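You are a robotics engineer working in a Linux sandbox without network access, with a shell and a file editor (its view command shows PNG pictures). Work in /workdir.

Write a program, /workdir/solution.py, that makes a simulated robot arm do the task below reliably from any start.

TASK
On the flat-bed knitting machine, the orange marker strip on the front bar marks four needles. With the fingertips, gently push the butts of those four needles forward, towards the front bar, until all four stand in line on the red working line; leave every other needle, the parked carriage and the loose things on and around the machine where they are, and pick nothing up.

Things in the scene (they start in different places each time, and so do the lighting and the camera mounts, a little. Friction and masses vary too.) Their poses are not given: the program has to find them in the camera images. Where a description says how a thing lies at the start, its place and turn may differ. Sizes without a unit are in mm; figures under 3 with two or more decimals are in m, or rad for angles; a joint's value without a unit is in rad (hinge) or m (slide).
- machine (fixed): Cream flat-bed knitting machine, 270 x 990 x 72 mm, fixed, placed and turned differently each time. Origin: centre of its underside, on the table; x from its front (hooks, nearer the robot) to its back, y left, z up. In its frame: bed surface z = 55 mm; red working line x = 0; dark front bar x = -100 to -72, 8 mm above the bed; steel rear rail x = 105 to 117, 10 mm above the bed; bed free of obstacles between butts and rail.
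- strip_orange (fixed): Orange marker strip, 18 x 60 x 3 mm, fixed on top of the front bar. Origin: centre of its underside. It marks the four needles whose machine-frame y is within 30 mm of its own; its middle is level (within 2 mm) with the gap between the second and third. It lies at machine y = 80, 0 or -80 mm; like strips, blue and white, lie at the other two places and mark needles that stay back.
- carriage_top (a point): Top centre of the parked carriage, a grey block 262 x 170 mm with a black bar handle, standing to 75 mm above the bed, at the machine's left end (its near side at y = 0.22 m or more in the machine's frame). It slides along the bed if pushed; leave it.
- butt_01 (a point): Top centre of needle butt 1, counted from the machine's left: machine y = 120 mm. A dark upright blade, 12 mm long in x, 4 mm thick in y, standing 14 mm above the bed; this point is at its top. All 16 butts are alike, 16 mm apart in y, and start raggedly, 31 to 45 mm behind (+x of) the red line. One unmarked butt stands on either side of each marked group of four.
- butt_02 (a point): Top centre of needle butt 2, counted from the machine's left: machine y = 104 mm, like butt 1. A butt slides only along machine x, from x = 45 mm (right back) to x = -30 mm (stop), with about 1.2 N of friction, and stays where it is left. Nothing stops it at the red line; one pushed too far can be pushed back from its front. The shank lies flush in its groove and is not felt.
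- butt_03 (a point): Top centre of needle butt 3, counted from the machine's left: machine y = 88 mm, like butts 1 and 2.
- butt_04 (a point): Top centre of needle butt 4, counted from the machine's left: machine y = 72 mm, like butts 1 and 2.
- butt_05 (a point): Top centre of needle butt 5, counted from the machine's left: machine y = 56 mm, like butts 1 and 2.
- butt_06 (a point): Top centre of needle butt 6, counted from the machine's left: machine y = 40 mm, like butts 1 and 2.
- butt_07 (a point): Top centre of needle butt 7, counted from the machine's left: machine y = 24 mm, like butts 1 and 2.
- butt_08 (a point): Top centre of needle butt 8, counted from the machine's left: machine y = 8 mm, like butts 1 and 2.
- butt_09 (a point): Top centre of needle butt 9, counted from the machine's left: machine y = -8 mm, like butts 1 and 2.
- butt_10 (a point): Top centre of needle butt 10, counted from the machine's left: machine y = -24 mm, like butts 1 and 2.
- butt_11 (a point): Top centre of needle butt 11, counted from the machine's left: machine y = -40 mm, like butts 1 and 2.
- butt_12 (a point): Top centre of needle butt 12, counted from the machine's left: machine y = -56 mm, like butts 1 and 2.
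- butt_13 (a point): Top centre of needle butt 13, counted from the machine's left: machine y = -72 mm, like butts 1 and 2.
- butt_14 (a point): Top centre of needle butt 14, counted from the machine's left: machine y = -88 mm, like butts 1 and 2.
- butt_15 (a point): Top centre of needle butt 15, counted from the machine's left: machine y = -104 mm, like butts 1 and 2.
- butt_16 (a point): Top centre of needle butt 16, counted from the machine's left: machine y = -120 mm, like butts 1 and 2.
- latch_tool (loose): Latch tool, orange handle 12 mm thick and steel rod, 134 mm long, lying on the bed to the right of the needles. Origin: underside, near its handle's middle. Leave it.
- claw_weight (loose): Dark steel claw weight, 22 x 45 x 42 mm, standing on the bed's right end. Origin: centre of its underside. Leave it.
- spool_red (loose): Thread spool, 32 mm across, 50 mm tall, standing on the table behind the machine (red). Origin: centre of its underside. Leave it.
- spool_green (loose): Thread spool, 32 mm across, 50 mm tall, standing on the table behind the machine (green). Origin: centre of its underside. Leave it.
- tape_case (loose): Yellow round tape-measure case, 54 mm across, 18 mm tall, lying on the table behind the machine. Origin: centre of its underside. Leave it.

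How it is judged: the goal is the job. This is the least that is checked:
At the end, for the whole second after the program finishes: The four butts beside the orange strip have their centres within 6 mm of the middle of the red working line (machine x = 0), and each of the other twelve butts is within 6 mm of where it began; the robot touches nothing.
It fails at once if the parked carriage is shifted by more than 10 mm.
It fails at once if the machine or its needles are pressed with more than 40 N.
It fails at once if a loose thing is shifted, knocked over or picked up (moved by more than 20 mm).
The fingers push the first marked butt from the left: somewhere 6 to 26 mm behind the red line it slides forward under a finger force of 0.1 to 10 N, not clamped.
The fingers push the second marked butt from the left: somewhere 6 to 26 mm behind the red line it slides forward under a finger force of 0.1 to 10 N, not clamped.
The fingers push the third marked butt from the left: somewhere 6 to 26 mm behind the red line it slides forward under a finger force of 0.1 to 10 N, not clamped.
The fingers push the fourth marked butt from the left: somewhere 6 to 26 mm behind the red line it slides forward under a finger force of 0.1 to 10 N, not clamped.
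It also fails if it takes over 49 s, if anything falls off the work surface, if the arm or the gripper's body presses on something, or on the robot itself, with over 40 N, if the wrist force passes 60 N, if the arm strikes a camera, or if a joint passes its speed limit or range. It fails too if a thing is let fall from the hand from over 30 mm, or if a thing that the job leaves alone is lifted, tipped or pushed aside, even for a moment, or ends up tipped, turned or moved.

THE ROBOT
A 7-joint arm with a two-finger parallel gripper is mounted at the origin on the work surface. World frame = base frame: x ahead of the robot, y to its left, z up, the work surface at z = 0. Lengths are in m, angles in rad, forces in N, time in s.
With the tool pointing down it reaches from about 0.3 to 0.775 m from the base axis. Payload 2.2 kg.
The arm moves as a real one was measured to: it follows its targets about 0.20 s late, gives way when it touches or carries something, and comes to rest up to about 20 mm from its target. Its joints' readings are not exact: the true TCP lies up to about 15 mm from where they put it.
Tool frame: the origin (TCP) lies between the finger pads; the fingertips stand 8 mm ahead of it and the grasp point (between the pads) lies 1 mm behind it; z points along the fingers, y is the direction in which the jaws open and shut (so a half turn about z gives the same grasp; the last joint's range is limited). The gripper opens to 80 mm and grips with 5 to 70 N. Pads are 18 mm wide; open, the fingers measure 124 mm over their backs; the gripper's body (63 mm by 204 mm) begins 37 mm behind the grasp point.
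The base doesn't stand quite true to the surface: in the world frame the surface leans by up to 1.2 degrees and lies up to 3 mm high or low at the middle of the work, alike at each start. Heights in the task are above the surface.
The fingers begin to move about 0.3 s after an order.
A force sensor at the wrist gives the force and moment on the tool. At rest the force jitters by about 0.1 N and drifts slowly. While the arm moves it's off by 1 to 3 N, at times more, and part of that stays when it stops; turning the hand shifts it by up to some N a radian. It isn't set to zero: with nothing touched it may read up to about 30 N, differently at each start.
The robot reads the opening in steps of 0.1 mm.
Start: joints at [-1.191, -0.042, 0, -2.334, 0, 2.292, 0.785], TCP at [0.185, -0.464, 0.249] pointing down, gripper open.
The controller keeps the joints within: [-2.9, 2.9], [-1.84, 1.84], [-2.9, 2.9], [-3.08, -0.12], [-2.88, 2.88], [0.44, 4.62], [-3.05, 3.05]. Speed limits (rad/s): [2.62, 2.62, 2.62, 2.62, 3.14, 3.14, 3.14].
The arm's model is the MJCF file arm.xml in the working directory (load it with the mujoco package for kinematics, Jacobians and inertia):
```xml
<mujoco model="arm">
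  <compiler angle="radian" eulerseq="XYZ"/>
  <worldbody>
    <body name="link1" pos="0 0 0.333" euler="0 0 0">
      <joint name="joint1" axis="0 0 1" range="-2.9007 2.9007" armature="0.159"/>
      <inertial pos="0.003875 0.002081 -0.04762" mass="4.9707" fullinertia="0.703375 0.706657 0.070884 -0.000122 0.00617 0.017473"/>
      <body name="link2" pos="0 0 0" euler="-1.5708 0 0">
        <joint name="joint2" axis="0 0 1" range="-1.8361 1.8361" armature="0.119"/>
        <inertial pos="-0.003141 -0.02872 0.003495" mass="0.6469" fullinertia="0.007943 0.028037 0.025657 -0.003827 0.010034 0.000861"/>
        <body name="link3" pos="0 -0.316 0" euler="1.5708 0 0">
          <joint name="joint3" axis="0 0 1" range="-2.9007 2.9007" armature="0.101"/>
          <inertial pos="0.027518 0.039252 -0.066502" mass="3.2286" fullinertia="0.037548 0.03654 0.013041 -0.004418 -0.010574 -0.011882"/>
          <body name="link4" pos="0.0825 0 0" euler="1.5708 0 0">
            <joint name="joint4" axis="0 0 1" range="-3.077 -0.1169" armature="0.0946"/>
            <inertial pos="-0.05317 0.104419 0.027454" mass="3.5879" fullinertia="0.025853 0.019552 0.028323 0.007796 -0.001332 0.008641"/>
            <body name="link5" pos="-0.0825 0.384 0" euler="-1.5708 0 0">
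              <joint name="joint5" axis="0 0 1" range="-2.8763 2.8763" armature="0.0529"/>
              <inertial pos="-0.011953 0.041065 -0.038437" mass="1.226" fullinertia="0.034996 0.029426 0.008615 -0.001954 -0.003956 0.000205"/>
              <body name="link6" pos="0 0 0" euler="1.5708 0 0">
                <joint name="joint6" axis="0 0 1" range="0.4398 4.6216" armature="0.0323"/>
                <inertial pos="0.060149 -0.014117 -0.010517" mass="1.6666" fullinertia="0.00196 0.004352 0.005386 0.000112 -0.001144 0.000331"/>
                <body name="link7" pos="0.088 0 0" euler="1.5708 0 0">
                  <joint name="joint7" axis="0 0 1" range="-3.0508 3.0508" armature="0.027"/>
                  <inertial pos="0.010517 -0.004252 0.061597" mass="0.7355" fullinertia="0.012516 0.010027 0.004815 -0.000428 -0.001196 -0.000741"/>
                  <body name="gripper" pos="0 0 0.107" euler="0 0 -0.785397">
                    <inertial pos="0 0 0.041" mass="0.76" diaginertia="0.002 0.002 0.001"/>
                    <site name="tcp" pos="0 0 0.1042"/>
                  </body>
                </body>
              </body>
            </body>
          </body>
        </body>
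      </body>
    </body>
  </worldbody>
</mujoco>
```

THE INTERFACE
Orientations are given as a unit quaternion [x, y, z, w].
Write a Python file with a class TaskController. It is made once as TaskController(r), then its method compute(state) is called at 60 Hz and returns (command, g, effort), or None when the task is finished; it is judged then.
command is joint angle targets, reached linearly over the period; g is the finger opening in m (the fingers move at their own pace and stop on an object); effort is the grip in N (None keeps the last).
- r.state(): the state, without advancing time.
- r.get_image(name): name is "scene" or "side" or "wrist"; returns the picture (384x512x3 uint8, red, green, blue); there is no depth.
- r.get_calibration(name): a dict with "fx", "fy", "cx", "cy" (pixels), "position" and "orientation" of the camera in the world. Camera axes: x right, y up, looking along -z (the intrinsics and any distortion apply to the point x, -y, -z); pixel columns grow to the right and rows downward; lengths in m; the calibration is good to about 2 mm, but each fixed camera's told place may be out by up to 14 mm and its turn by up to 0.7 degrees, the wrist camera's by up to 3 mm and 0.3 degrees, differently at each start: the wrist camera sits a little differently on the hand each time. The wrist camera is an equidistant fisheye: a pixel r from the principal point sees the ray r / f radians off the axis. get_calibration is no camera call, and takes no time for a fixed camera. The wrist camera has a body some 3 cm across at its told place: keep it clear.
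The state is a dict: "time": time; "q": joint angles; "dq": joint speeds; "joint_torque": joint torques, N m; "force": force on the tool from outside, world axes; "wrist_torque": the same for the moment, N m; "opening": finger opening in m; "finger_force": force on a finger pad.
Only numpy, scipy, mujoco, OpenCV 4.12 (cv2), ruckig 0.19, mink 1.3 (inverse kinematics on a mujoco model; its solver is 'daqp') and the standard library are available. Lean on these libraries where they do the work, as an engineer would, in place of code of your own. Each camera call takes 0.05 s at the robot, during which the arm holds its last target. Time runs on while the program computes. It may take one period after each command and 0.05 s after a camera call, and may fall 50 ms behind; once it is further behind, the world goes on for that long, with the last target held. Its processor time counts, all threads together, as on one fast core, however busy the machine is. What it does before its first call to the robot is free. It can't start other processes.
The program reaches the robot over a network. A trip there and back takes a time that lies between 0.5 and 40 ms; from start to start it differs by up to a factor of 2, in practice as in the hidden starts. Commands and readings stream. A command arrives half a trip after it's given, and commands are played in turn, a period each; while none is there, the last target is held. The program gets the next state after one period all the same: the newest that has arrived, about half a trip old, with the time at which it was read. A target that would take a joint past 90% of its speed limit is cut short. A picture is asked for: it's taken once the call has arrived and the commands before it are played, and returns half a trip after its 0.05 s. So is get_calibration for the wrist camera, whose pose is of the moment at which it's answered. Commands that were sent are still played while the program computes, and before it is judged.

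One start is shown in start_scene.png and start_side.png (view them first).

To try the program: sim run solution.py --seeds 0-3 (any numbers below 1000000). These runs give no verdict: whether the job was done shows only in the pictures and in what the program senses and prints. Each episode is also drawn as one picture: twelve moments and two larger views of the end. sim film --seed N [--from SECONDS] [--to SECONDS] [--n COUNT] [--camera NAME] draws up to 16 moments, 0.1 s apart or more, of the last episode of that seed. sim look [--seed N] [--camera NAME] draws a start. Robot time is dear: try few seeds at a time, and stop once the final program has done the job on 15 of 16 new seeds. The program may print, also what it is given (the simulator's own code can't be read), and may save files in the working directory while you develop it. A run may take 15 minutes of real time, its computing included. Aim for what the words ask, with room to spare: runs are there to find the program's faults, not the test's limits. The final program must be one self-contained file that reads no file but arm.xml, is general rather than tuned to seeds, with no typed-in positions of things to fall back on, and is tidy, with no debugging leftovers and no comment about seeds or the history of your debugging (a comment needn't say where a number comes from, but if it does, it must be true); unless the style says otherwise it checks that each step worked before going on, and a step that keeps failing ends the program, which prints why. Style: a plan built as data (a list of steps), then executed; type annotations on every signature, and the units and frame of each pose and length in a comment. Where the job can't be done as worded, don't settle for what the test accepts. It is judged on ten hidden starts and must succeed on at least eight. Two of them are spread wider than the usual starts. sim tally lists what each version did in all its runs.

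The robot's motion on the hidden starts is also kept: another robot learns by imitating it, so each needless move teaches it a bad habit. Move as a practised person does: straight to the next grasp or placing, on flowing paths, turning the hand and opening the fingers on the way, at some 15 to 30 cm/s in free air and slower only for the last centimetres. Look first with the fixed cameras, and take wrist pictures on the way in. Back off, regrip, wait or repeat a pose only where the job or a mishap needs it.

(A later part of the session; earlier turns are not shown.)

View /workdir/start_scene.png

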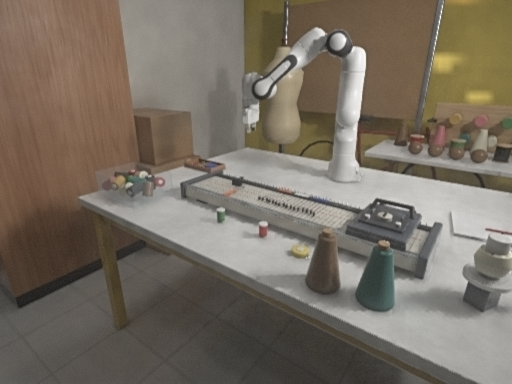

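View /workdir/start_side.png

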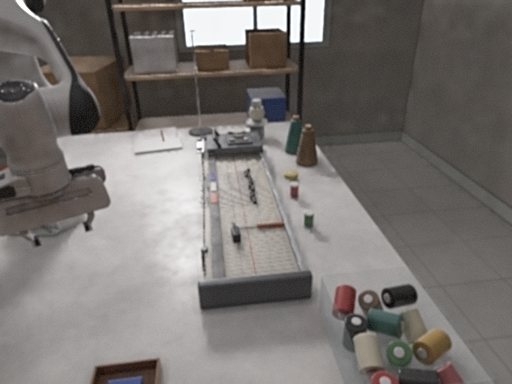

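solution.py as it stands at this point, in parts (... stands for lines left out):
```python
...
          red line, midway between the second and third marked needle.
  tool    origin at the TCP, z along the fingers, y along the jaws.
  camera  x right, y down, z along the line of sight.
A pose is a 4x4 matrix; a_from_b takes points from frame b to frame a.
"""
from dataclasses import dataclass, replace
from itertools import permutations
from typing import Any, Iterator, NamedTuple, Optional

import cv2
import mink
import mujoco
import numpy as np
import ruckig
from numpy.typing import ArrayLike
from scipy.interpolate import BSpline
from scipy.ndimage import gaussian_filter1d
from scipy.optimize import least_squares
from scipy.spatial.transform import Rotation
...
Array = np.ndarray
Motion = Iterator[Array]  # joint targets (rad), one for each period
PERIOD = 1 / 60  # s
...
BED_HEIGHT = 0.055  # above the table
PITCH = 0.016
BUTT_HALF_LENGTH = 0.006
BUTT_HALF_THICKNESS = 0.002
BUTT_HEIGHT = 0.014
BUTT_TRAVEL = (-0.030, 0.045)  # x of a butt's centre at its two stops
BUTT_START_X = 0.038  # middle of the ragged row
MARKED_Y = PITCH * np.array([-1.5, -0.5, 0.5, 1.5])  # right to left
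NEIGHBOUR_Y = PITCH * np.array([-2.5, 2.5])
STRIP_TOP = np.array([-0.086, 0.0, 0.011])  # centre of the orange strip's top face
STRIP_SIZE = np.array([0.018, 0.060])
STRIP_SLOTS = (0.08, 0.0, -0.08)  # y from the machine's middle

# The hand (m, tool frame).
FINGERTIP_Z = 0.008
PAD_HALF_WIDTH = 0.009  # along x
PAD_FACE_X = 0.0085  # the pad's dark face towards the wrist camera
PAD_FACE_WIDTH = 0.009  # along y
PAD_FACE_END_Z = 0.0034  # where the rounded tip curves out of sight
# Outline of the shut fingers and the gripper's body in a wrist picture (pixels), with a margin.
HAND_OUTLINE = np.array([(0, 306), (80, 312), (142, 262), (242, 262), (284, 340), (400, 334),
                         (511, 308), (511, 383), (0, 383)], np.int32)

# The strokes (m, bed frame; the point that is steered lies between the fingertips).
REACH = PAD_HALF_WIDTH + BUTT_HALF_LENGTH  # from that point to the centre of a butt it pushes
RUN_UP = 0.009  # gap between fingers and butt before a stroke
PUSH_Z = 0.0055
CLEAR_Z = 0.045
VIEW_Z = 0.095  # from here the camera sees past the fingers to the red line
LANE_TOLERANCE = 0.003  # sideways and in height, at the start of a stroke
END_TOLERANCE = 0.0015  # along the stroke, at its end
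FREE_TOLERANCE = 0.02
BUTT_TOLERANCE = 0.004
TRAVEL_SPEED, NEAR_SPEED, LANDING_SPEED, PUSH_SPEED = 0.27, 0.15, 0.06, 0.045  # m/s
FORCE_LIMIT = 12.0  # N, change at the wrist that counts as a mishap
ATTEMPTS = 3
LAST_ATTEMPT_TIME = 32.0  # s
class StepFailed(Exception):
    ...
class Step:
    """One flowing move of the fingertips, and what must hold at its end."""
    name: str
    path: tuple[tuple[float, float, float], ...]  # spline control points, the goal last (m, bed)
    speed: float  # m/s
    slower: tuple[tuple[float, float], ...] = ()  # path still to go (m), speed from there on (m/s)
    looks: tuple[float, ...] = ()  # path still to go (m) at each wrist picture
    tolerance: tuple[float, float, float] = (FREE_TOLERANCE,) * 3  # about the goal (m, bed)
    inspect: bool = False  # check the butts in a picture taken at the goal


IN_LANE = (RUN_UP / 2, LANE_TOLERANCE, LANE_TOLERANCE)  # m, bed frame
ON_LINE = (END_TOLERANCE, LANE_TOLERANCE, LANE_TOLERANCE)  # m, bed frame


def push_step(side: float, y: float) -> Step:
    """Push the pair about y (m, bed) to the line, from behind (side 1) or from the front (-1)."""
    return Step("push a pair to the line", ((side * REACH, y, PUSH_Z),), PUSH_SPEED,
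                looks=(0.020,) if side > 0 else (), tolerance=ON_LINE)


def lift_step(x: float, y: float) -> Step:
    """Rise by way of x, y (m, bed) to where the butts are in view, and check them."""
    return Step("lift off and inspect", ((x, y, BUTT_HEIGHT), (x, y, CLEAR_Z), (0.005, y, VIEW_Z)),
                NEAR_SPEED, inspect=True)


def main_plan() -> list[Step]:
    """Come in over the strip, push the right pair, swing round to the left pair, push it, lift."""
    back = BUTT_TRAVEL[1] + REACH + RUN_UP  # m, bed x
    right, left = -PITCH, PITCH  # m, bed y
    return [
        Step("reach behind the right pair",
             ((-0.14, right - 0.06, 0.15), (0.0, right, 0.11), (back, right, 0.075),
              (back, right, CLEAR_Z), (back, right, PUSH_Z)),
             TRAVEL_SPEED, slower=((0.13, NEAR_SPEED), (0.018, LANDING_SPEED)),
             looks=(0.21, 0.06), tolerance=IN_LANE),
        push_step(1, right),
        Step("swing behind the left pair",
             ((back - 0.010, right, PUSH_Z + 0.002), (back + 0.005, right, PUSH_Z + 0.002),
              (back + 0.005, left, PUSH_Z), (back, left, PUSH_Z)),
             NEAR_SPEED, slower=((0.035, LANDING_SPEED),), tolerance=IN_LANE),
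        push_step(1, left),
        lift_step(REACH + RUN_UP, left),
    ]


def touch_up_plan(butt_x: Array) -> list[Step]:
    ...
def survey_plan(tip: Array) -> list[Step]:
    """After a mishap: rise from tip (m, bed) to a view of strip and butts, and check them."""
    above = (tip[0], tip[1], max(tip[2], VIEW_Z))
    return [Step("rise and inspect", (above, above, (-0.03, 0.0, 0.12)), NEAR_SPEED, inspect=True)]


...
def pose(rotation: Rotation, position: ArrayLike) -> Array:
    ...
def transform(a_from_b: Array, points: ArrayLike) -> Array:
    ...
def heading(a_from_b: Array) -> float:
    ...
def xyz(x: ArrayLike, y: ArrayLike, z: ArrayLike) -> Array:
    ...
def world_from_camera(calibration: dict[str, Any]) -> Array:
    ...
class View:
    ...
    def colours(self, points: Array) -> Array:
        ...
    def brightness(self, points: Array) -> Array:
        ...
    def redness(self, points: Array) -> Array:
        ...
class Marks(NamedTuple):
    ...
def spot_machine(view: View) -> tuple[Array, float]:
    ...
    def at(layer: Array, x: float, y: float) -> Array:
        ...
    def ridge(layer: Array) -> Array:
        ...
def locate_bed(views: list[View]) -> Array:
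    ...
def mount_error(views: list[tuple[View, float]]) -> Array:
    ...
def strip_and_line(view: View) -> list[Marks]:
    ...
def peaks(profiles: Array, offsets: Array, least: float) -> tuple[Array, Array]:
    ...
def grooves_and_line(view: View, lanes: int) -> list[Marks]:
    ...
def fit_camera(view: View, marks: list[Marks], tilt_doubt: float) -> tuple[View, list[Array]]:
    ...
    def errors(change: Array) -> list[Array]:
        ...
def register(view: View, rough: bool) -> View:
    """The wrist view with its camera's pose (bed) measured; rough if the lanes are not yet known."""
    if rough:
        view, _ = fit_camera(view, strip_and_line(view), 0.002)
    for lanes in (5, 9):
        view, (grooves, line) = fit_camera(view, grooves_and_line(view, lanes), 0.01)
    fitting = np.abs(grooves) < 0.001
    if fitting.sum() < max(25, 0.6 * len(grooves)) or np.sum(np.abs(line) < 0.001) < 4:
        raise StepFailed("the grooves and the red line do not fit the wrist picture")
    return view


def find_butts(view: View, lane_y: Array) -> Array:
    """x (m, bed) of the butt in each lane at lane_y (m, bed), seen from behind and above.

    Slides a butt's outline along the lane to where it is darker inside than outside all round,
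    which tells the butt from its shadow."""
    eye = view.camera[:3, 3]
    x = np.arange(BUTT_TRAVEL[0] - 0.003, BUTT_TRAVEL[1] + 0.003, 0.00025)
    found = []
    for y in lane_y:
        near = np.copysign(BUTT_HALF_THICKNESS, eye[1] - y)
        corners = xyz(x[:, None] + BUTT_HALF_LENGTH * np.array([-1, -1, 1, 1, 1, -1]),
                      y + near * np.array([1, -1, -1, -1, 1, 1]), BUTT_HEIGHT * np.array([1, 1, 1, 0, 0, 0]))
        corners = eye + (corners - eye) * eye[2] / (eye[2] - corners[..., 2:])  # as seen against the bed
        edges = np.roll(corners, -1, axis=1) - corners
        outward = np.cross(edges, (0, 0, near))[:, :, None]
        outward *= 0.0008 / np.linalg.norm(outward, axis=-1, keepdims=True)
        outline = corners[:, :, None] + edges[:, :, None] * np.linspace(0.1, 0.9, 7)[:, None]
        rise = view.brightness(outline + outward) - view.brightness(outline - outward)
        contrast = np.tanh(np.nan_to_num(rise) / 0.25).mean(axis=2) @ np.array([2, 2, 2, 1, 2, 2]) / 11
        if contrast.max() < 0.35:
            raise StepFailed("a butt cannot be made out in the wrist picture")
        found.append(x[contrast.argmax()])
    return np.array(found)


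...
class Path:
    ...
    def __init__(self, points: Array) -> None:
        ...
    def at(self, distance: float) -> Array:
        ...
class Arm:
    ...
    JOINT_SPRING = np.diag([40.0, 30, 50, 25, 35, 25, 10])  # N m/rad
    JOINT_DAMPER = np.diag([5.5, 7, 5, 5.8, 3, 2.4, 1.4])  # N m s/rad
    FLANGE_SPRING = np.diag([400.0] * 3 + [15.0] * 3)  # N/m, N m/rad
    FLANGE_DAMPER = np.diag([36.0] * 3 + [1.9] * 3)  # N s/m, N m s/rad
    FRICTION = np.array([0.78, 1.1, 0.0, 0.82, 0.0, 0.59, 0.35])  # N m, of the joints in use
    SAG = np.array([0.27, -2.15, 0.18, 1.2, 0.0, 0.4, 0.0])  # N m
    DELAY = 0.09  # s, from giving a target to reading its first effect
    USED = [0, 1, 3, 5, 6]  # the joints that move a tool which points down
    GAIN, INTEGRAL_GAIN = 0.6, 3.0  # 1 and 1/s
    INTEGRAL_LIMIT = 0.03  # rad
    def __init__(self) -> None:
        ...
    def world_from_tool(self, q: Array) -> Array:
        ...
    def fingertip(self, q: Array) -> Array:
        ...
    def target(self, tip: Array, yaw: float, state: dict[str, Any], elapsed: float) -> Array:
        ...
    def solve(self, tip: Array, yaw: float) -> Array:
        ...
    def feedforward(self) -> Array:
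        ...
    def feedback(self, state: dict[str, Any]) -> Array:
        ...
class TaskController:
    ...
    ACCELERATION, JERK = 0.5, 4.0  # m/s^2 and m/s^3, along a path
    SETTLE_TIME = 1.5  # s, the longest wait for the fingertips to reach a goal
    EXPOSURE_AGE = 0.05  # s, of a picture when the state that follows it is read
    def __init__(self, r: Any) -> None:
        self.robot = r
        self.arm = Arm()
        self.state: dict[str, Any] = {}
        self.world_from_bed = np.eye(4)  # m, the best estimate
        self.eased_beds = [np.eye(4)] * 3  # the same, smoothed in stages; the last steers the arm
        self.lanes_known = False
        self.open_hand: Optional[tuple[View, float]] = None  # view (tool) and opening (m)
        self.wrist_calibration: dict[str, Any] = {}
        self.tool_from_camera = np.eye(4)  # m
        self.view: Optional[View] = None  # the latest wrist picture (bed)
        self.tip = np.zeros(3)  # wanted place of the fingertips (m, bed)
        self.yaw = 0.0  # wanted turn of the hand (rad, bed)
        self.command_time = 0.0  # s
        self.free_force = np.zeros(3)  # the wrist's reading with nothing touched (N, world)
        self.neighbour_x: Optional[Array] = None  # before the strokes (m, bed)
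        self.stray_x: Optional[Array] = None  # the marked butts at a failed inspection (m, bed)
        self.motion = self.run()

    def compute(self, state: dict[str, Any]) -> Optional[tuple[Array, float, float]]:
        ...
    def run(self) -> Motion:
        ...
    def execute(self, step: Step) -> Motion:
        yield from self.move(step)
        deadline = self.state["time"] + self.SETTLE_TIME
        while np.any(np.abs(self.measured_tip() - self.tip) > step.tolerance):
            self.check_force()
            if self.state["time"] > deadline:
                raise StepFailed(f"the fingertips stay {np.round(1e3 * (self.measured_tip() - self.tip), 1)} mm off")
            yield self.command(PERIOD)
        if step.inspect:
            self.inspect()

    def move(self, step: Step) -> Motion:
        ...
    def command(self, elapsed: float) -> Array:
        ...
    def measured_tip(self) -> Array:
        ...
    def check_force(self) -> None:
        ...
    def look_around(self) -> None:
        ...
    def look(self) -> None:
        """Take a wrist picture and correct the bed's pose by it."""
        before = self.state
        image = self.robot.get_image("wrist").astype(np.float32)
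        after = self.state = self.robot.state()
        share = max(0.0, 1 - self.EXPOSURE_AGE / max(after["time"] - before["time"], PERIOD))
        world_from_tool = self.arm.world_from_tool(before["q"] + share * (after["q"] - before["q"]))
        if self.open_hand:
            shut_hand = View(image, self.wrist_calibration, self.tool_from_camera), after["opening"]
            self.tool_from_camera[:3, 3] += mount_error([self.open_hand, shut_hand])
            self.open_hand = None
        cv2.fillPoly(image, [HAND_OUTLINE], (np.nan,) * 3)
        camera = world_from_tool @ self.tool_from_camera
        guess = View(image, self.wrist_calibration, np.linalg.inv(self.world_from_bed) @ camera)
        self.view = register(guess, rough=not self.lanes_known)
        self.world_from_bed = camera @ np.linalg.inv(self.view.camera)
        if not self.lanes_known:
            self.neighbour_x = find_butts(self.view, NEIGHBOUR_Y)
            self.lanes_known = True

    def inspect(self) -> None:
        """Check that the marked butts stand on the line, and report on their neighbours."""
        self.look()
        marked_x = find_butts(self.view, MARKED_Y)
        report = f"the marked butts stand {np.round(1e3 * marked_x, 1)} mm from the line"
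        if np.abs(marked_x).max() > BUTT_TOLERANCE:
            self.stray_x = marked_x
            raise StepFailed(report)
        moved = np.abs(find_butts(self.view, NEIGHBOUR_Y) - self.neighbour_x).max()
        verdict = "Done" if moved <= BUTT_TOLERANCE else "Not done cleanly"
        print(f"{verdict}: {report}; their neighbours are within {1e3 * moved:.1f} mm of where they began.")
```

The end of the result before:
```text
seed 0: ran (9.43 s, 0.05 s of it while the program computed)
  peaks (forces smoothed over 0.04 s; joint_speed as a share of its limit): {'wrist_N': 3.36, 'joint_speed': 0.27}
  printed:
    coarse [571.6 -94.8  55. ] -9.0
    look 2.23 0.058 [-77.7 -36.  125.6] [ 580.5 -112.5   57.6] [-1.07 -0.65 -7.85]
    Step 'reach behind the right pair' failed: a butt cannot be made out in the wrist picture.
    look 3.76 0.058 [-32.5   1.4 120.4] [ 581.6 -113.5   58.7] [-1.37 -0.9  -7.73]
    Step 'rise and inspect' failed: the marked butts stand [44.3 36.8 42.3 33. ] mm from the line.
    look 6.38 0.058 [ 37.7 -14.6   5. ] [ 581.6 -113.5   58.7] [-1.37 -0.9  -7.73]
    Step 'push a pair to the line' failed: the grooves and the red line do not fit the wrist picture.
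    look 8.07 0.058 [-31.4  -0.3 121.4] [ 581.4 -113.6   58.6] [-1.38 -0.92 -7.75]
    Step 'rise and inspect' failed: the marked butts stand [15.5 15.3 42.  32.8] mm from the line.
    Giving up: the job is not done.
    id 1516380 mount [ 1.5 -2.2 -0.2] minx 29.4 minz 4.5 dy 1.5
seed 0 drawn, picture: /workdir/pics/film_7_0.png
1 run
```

```bash
cd /workdir; cat > show.py <<'E'
import pickle,sys
from solution import *
ims=[]
for n in sys.argv[1:]:
    log,looks,pics,cal,M=pickle.load(open(f'data/r{n}.pkl','rb'))
    for _,im in pics[3:]:
        im=im.copy();cv2.polylines(im,[HAND_OUTLINE],True,(0,255,0));ims.append(im)
while len(ims)%3: ims.append(ims[0]*0)
cv2.imwrite('m.png',np.vstack([np.hstack(ims[i:i+3]) for i in range(0,len(ims),3)])[...,::-1])
E
python show.py 1516380
```

View /workdir/m.png

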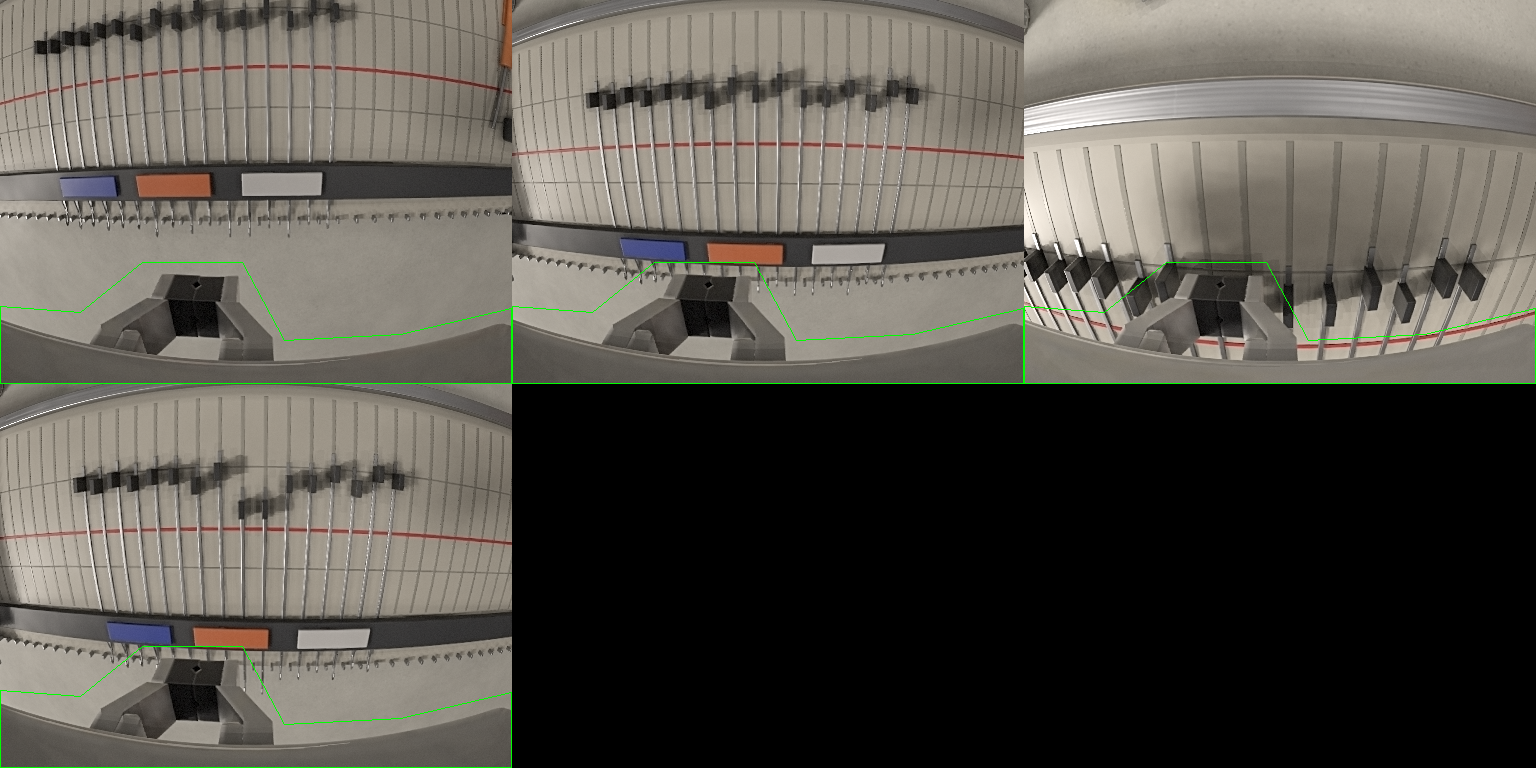

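```bash
cd /workdir; cat > ed.py <<'E'
s=open('solution.py').read()
def R(a,b):
    global s
    assert s.count(a)==1,(s.count(a),a)
    s=s.replace(a,b);open('solution.py','w').write(s)
E
python - <<'E'
from ed import R
R("    inspect: bool = False  # check the butts in a picture taken at the goal\n",'''    check: Literal["arrived", "pair swept", "all in line"] = "arrived"  # the last two take a picture
''')
R("Iterator, NamedTuple","Iterator, Literal, NamedTuple")
R("looks=(0.020,) if side > 0 else (), tolerance=ON_LINE)",'tolerance=ON_LINE, check="pair swept" if side > 0 else "arrived")')
R("                NEAR_SPEED, inspect=True)",'                NEAR_SPEED, check="all in line")')
R('''(-0.03, 0.0, 0.12)), NEAR_SPEED, inspect=True)]''','''(-0.04, 0.0, 0.17)), NEAR_SPEED,
                 check="all in line")]''')
R("looks=(0.21, 0.06)","looks=(0.22, 0.12, 0.02)")
R('''[(0, 306), (80, 312), (142, 262), (242, 262), (284, 340), (400, 334),
                         (511, 308)''','''[(0, 312), (70, 324), (142, 262), (242, 262), (286, 350), (400, 342),
                         (511, 314)''')
R('''    if fitting.sum() < max(25, 0.6 * len(grooves)) or np.sum(np.abs(line) < 0.001) < 4:
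''','''    line_in_view = view.camera[0, 3] < view.camera[2, 3]  # further back, the hand hides it
    if fitting.sum() < max(20, 0.6 * len(grooves)) or (line_in_view and np.sum(np.abs(line) < 0.001) < 3):
''')
R('''        if contrast.max() < 0.35:
            raise StepFailed("a butt cannot be made out in the wrist picture")
        found.append(x[contrast.argmax()])
''','''        found.append(x[contrast.argmax()] if contrast.max() > least else np.nan)
''')
R("lane_y: Array) -> Array:","lane_y: Array, least: float = 0.3) -> Array:")
R('''which tells the butt from its shadow."""''','''which tells the butt from its shadow. NaN where that contrast (0 to 1) stays under least."""''')
R('''        yield from self.move(step)
        deadline =''','''        yield from self.move(step)
        if step.check == "pair swept":
            self.check_swept()
        deadline =''')
R('''        if step.inspect:
            self.inspect()''','''        if step.check == "all in line":
            self.check_in_line()''')
R('''        if not self.lanes_known:
            self.neighbour_x = find_butts(self.view, NEIGHBOUR_Y)
            self.lanes_known = True

    def inspect(self)''','''        self.lanes_known = True
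        if np.isnan(self.neighbour_x).any() and self.tip[0] > -0.05 and self.tip[2] > CLEAR_Z and not self.stroked:
            self.neighbour_x = find_butts(self.view, NEIGHBOUR_Y)

    def check_swept(self) -> None:
        """Check that the stroke has left neither of its butts behind the fingers."""
        self.stroked = True
        self.look()
        lane_y = self.tip[1] + PITCH * np.array([-0.5, 0.5])  # m, bed
        if np.isfinite(find_butts(self.view, lane_y, least=0.5)).any():
            raise StepFailed("the stroke left a butt behind")

    def check_in_line(self)''')
R("self.neighbour_x: Optional[Array] = None  # before the strokes (m, bed)","self.stroked = False\n        self.neighbour_x = np.full(2, np.nan)  # before the strokes (m, bed)")
R('''        report = f"the marked''','''        if np.isnan(marked_x).any():
            raise StepFailed("a marked butt cannot be made out")
        report = f"the marked''')
R('''        verdict = "Done" if moved <= BUTT_TOLERANCE else "Not done cleanly"
        print(f"{verdict}: {report}; their neighbours are within {1e3 * moved:.1f} mm of where they began.")''','''        neighbours = "could not be checked" if np.isnan(moved) else f"moved {1e3 * moved:.1f} mm at most"
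        print(f"{'Not clean' if moved > BUTT_TOLERANCE else 'Done'}: {report}; their neighbours {neighbours}.")''')
R("PAD_HALF_WIDTH = 0.009  # along x\nPAD_FACE_X = 0.0085  # the pad's dark face towards the wrist camera","PAD_FACE_X = 0.0085  # the pads' side faces: the wrist camera sees one, the opposite one pushes")
R("REACH = PAD_HALF_WIDTH","REACH = PAD_FACE_X")
R("END_TOLERANCE = 0.0015","END_TOLERANCE = 0.0025")
E
cat solution.py wrap.txt > dev.py; sim run dev.py --seeds 1-3
```

```text
seed 1: ran (10.76 s)
  peaks (forces smoothed over 0.04 s; joint_speed as a share of its limit): {'wrist_N': 3.81, 'joint_speed': 0.26}
  printed:
    coarse [530.5   1.4  55. ] 4.5
    look 2.36 0.058 [-73.7 -64.3 127.5] [527.9   6.   56.1] [-1.42 -0.26  5.04]
    look 2.83 0.067 [ 14.4 -17.7  96.4] [530.8   5.1  56.9] [-1.47 -0.51  5.03]
    look 3.58 0.067 [ 68.3 -16.   21.4] [530.6   5.2  57.2] [-1.48 -0.42  5.07]
    look 5.45 0.067 [ 14.6 -17.2   5.8] [529.8   7.5  57.2] [-1.21 -0.38  5.2 ]
    look 8.28 0.058 [12.8 17.4  5.1] [530.9   8.1  57.8] [-1.18 -0.35  5.22]
    look 9.39 0.067 [ 3.7 16.1 94.4] [530.9   5.6  58.1] [-1.37 -0.56  5.05]
    Done: the marked butts stand [-0.2 -0.2 -1.7 -1.5] mm from the line; their neighbours moved 0.3 mm at most.
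    id 1522849 mount [ 1.3  0.8 -0.9] minx 12.8 minz 2.4 dy 3.9
seed 2: ran (10.53 s)
  peaks (forces smoothed over 0.04 s; joint_speed as a share of its limit): {'wrist_N': 3.02, 'joint_speed': 0.25}
  printed:
    coarse [524.6 -60.7  55. ] 3.0
    look 2.17 0.058 [-63.6 -38.1 128.3] [517.1 -82.4  55.5] [-1.84 -0.59  2.73]
    look 2.64 0.058 [ 16.4 -17.6  96.3] [517.9 -83.7  57.1] [-1.69 -0.44  2.68]
    look 3.37 0.058 [ 68.4 -15.8  22.3] [517.9 -82.9  57.2] [-1.72 -0.46  2.76]
    look 5.24 0.058 [ 14.3 -18.5   5.9] [517.3 -80.7  56.6] [-1.47 -0.69  2.9 ]
    look 8.07 0.058 [13.2 16.3  5.4] [518.3 -80.2  57.1] [-1.46 -0.78  2.92]
    look 9.18 0.058 [ 2.5 18.2 93.8] [518.6 -82.8  58. ] [-1.7  -0.53  2.71]
    Done: the marked butts stand [-1.  -1.  -3.  -2.2] mm from the line; their neighbours moved 0.3 mm at most.
    id 1533228 mount [ 1.9 -1.5 -1.4] minx 13.2 minz 2.7 dy 2.5
seed 3: ran (10.65 s)
  peaks (forces smoothed over 0.04 s; joint_speed as a share of its limit): {'wrist_N': 3.08, 'joint_speed': 0.26}
  printed:
    coarse [554.5 -51.6  55. ] 3.0
    look 2.25 0.067 [-70.6 -47.9 128.4] [552.5 -63.1  55.4] [-1.6  -0.47  2.38]
    look 2.73 0.067 [ 16.  -17.   96.7] [553.  -65.2  56.9] [-1.59 -0.55  2.42]
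    look 3.48 0.067 [ 69.2 -15.8  21.6] [551.9 -64.8  57.9] [-1.54 -0.    2.31]
    look 5.35 0.067 [ 13.5 -17.4   5.6] [552.1 -62.7  57.1] [-1.35 -0.48  2.61]
    look 8.18 0.058 [13.1 16.9  5.4] [553.1 -62.4  57.5] [-1.27 -0.64  2.61]
    look 9.29 0.058 [ 3.3 17.8 94.1] [553.  -64.7  58. ] [-1.53 -0.65  2.45]
    Done: the marked butts stand [-1.7 -1.7 -2.  -2. ] mm from the line; their neighbours moved 0.3 mm at most.
    id 1535046 mount [-0.5 -1.3  0.4] minx 13.1 minz 2.4 dy 1.5
seed 1 drawn, picture: /workdir/pics/film_10_1.png
seed 2 drawn, picture: /workdir/pics/film_10_2.png
seed 3 drawn, picture: /workdir/pics/film_10_3.png
3 run
```

```bash
cd /workdir; python show.py 1522849 1533228; cat > tr.py <<'E'
import pickle,sys,numpy as np
np.set_printoptions(precision=1,suppress=True,linewidth=220)
log,*_=pickle.load(open(f'data/r{sys.argv[1]}.pkl','rb'))
from solution import Arm
a=Arm()
for i in range(6,len(log),6):
    s,c,t,m=log[i];p=log[i-2][0]
    print('%.2f'%s['time'],t*1e3,m*1e3,'v %.0f'%(1e3*np.linalg.norm(a.fingertip(s['q'])-a.fingertip(p['q']))/(s['time']-p['time'])),s['force']-log[0][0]['force'])
E
python tr.py 1522849
```

View /workdir/m.png

View /workdir/pics/film_10_1.png

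```text
0.29 [-380.6 -434.6  182. ] [-381.2 -435.4  182.1] v 0 [-0.  -0.1  0.1]
0.39 [-377.7 -430.2  181.6] [-380.9 -434.8  181.8] v 17 [-0.5 -0.9  0.2]
0.49 [-372.1 -421.8  180.9] [-377.8 -430.   181. ] v 81 [-0.7 -0.7  0.4]
0.59 [-363.6 -409.2  179.7] [-371.3 -419.6  180.3] v 141 [-0.5 -0.3  0. ]
0.69 [-352.2 -392.6  178.2] [-361.9 -405.5  179.8] v 182 [-0.3 -0.2 -0.5]
0.79 [-338.2 -372.1  176.2] [-350.2 -388.6  179.1] v 217 [-0.4 -0.3  0.2]
0.89 [-322.9 -350.1  174.1] [-336.2 -368.6  177.4] v 258 [-0.2 -0.5  0.2]
0.99 [-307.4 -328.   171.9] [-320.6 -346.6  175. ] v 271 [0.3 0.  0.2]
1.09 [-291.8 -306.1  169.6] [-305.3 -324.9  172.4] v 264 [-0.5  1.   0.4]
1.19 [-276.1 -284.3  167.3] [-290.3 -303.6  169.7] v 261 [-0.   0.5 -0.4]
1.29 [-260.2 -262.6  164.9] [-274.9 -282.3  167.3] v 265 [0.4 0.6 1. ]
1.39 [-244.1 -241.1  162.4] [-259.  -260.7  165. ] v 270 [ 1.3  1.3 -0.1]
1.49 [-227.8 -219.7  159.8] [-242.8 -239.   162.7] v 272 [0.6 1.7 0.5]
1.59 [-211.3 -198.5  157.1] [-226.4 -217.4  160.2] v 270 [ 0.1  2.6 -0.6]
1.69 [-194.4 -177.6  154.2] [-210.  -196.3  157.5] v 268 [0.3 1.5 0.1]
1.79 [-177.3 -157.   151.2] [-193.5 -175.4  153.7] v 268 [-0.4  2.7  0.5]
1.89 [-159.7 -136.7  148. ] [-176.1 -155.2  150.1] v 269 [0.4 2.1 0.8]
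1.99 [-141.7 -116.9  144.5] [-157.8 -135.5  146.9] v 271 [0.5 2.5 0.1]
2.09 [-123.1  -97.8  140.7] [-139.3 -115.9  143.7] v 270 [1.1 2.5 0. ]
2.19 [-103.6  -79.5  136.5] [-120.6  -96.8  140.1] v 269 [ 1.3  3.5 -0.1]
2.29 [-83.2 -62.5 131.6] [-101.5  -78.3  135.9] v 269 [1.4 3.  0.9]
2.45 [-46.2 -39.6 121.5] [-66.6 -59.3 125.7] v 268 [0.8 2.5 0.7]
2.55 [-24.7 -31.4 114.5] [-46.3 -47.3 119.6] v 243 [-0.3  2.6 -0.4]
2.65 [ -7.2 -26.  108.4] [-23.1 -37.  113.7] v 260 [1.4 2.9 0.9]
2.75 [  6.9 -22.3 103. ] [ -3.2 -27.6 107.3] v 209 [1.5 2.8 1. ]
2.92 [ 29.4 -17.9  93. ] [ 16.4 -17.1  95.4] v 147 [0.4 2.8 0.1]
3.02 [ 42.4 -16.5  85.7] [ 27.4 -15.5  89.2] v 123 [-0.1  2.7 -0.2]
3.12 [ 54.2 -16.   76.4] [ 41.1 -15.6  83.5] v 157 [1.  2.3 0.6]
3.22 [ 62.9 -16.   64.4] [ 55.3 -16.3  75.7] v 160 [1.7 2.7 0.7]
3.32 [ 67. -16.  50.] [ 65.  -16.6  63.4] v 159 [1.5 2.7 0.6]
3.42 [ 68.1 -16.   36.7] [ 68.6 -16.5  47.3] v 168 [2.  2.8 0.7]
3.52 [ 68.4 -16.   27.8] [ 68.4 -16.1  32. ] v 138 [-0.2  2.6 -0.8]
3.68 [ 68.5 -16.   17.6] [ 68.5 -16.   20.5] v 30 [ 0.6  2.6 -0.5]
3.78 [ 68.5 -16.   11.6] [ 69.4 -16.   18.8] v 20 [0.9 2.8 0.7]
3.88 [ 68.5 -16.    6.8] [ 69.5 -15.9  14.4] v 58 [0.8 2.5 0.7]
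3.98 [ 68.5 -16.    5.5] [ 68.6 -15.6   7.3] v 73 [ 0.5  2.8 -0.3]
4.08 [ 68.3 -16.    5.5] [ 67.6 -15.4   2.8] v 31 [ 0.7  2.5 -0.4]
4.18 [ 65.7 -16.    5.5] [ 67.5 -15.4   2.5] v 6 [0.8 2.5 0.1]
4.28 [ 61.3 -16.    5.5] [ 66.4 -15.3   3.4] v 26 [ 1.4  2.7 -0.2]
4.38 [ 56.8 -16.    5.5] [ 62.2 -15.    4.7] v 49 [1.  2.8 0.4]
4.48 [ 52.3 -16.    5.5] [ 57.1 -14.9   5.6] v 52 [0.8 2.7 0.4]
4.58 [ 47.8 -16.    5.5] [ 52.7 -14.9   5.8] v 40 [2.2 3.2 0.1]
4.68 [ 43.3 -16.    5.5] [ 49.4 -14.7   5.8] v 31 [ 3.4  3.4 -0. ]
4.78 [ 38.8 -16.    5.5] [ 46.  -14.6   5.8] v 37 [ 3.6  3.8 -0.5]
4.88 [ 34.3 -16.    5.5] [ 41.5 -14.5   5.7] v 48 [ 3.5  4.  -0.5]
4.98 [ 29.8 -16.    5.5] [ 36.3 -14.4   5.7] v 53 [ 3.1  4.  -0. ]
5.08 [ 25.3 -16.    5.5] [ 31.  -14.2   5.6] v 53 [ 3.1  5.3 -0.5]
5.18 [ 20.8 -16.    5.5] [ 25.8 -14.1   5.6] v 51 [ 3.3  5.4 -0.2]
5.28 [ 16.5 -16.    5.5] [ 20.9 -14.    5.6] v 48 [ 3.1  5.3 -0.8]
5.38 [ 14.6 -16.    5.5] [ 16.4 -14.3   5.7] v 43 [ 2.8  5.1 -0.7]
5.55 [ 14.6 -16.    5.5] [ 14.6 -17.3   5.8] v 2 [2.7 4.9 0.1]
5.65 [ 16.7 -16.    5.6] [ 14.6 -17.3   5.8] v 0 [2.5 4.7 0.1]
5.75 [ 23.6 -16.    5.9] [ 15.1 -17.5   5.8] v 11 [-0.   2.9 -0.1]
5.85 [ 34.9 -16.    6.4] [ 20.5 -18.2   6.1] v 80 [-0.4  2.7 -0.1]
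5.95 [ 47.5 -15.7   6.9] [ 32.8 -19.4   6.8] v 141 [-0.2  2.5 -0.3]
6.05 [ 57.3 -15.    7.2] [ 47.4 -19.8   7.3] v 141 [1.5 1.9 0.7]
6.15 [ 63.7 -13.6   7.3] [ 58.3 -18.3   6.9] v 92 [1.7 2.6 0.1]
6.25 [ 68.5 -10.2   7.1] [ 63.9 -15.2   6.2] v 59 [0.8 2.7 0.4]
6.35 [71.  -4.7  6.8] [ 68.  -10.5   5.8] v 65 [ 0.8  2.  -0.3]
6.45 [72.1  1.1  6.4] [70.4 -4.2  6. ] v 68 [ 1.   2.4 -0.1]
6.55 [72.4  7.1  6.1] [71.8  1.9  6.4] v 60 [0.8 3.  0.4]
6.65 [71.5 12.9  5.7] [72.1  7.4  6.5] v 53 [0.7 2.3 0.2]
6.75 [69.1 15.9  5.5] [71.5 12.5  6. ] v 53 [1.3 2.7 0.4]
6.85 [68.5 16.   5.5] [68.8 15.9  4.8] v 38 [ 0.4  3.5 -0.2]
6.95 [67.8 16.   5.5] [67.6 15.9  4.4] v 2 [ 0.7  2.6 -0.2]
7.05 [64.3 16.   5.5] [67.4 15.9  4.5] v 5 [ 1.5  2.6 -0.2]
7.15 [59.8 16.   5.5] [64.6 16.   4.9] v 41 [1.  3.1 0.2]
7.25 [55.3 16.   5.5] [59.7 16.2  5.5] v 51 [0.6 2.5 0.1]
7.35 [50.8 16.   5.5] [54.8 16.4  6. ] v 45 [ 1.5  2.3 -0.9]
7.45 [46.3 16.   5.5] [51.1 16.6  6. ] v 36 [2.2 2.8 0.3]
7.55 [41.8 16.   5.5] [47.7 16.7  6. ] v 32 [ 3.2  2.8 -0.8]
7.65 [37.3 16.   5.5] [44.2 16.8  6. ] v 38 [ 3.5  2.9 -0.3]
7.75 [32.8 16.   5.5] [39.8 17.   5.9] v 47 [ 3.4  2.9 -0.1]
7.85 [28.3 16.   5.5] [34.7 17.1  5.9] v 53 [ 3.1  4.1 -0.5]
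7.95 [23.8 16.   5.5] [29.4 17.3  5.8] v 53 [ 3.8  4.1 -0.4]
8.05 [19.3 16.   5.5] [24.3 17.5  5.8] v 50 [ 3.   4.8 -0.9]
8.15 [15.4 16.   5.5] [19.4 17.6  5.8] v 48 [ 3.5  4.5 -0.5]
8.25 [14.5 16.   5.5] [15.2 17.8  5.7] v 36 [ 2.4  4.7 -0.9]
8.41 [14.8 16.   5.8] [12.8 17.3  5.1] v 1 [ 2.5  4.8 -0. ]
8.51 [16.9 16.   8.7] [12.9 17.2  5.2] v 4 [ 1.1  3.1 -0.2]
8.61 [19.5 16.  16.7] [13.9 16.1  7. ] v 41 [ 0.4  2.9 -1.1]
8.71 [20.3 16.  29.8] [17.1 14.9 15. ] v 111 [ 0.9  2.1 -1.3]
8.81 [18.9 16.  44.7] [19.2 14.4 30. ] v 167 [ 1.6  2.4 -0.5]
8.91 [16.  16.  59.4] [18.4 14.1 47.6] v 175 [ 0.5  2.2 -0.3]
9.01 [12.1 16.  73.7] [14.7 14.  63.3] v 155 [ 0.5  2.4 -0.2]
9.11 [ 8.4 16.  85.4] [ 9.8 14.  76.6] v 136 [0.6 2.3 0.4]
9.21 [ 5.9 16.  92.4] [ 5.6 13.9 87.2] v 99 [0.5 2.5 1.2]
9.31 [ 5.1 16.  94.9] [ 3.5 13.9 93.2] v 46 [0.5 2.7 0.6]
```

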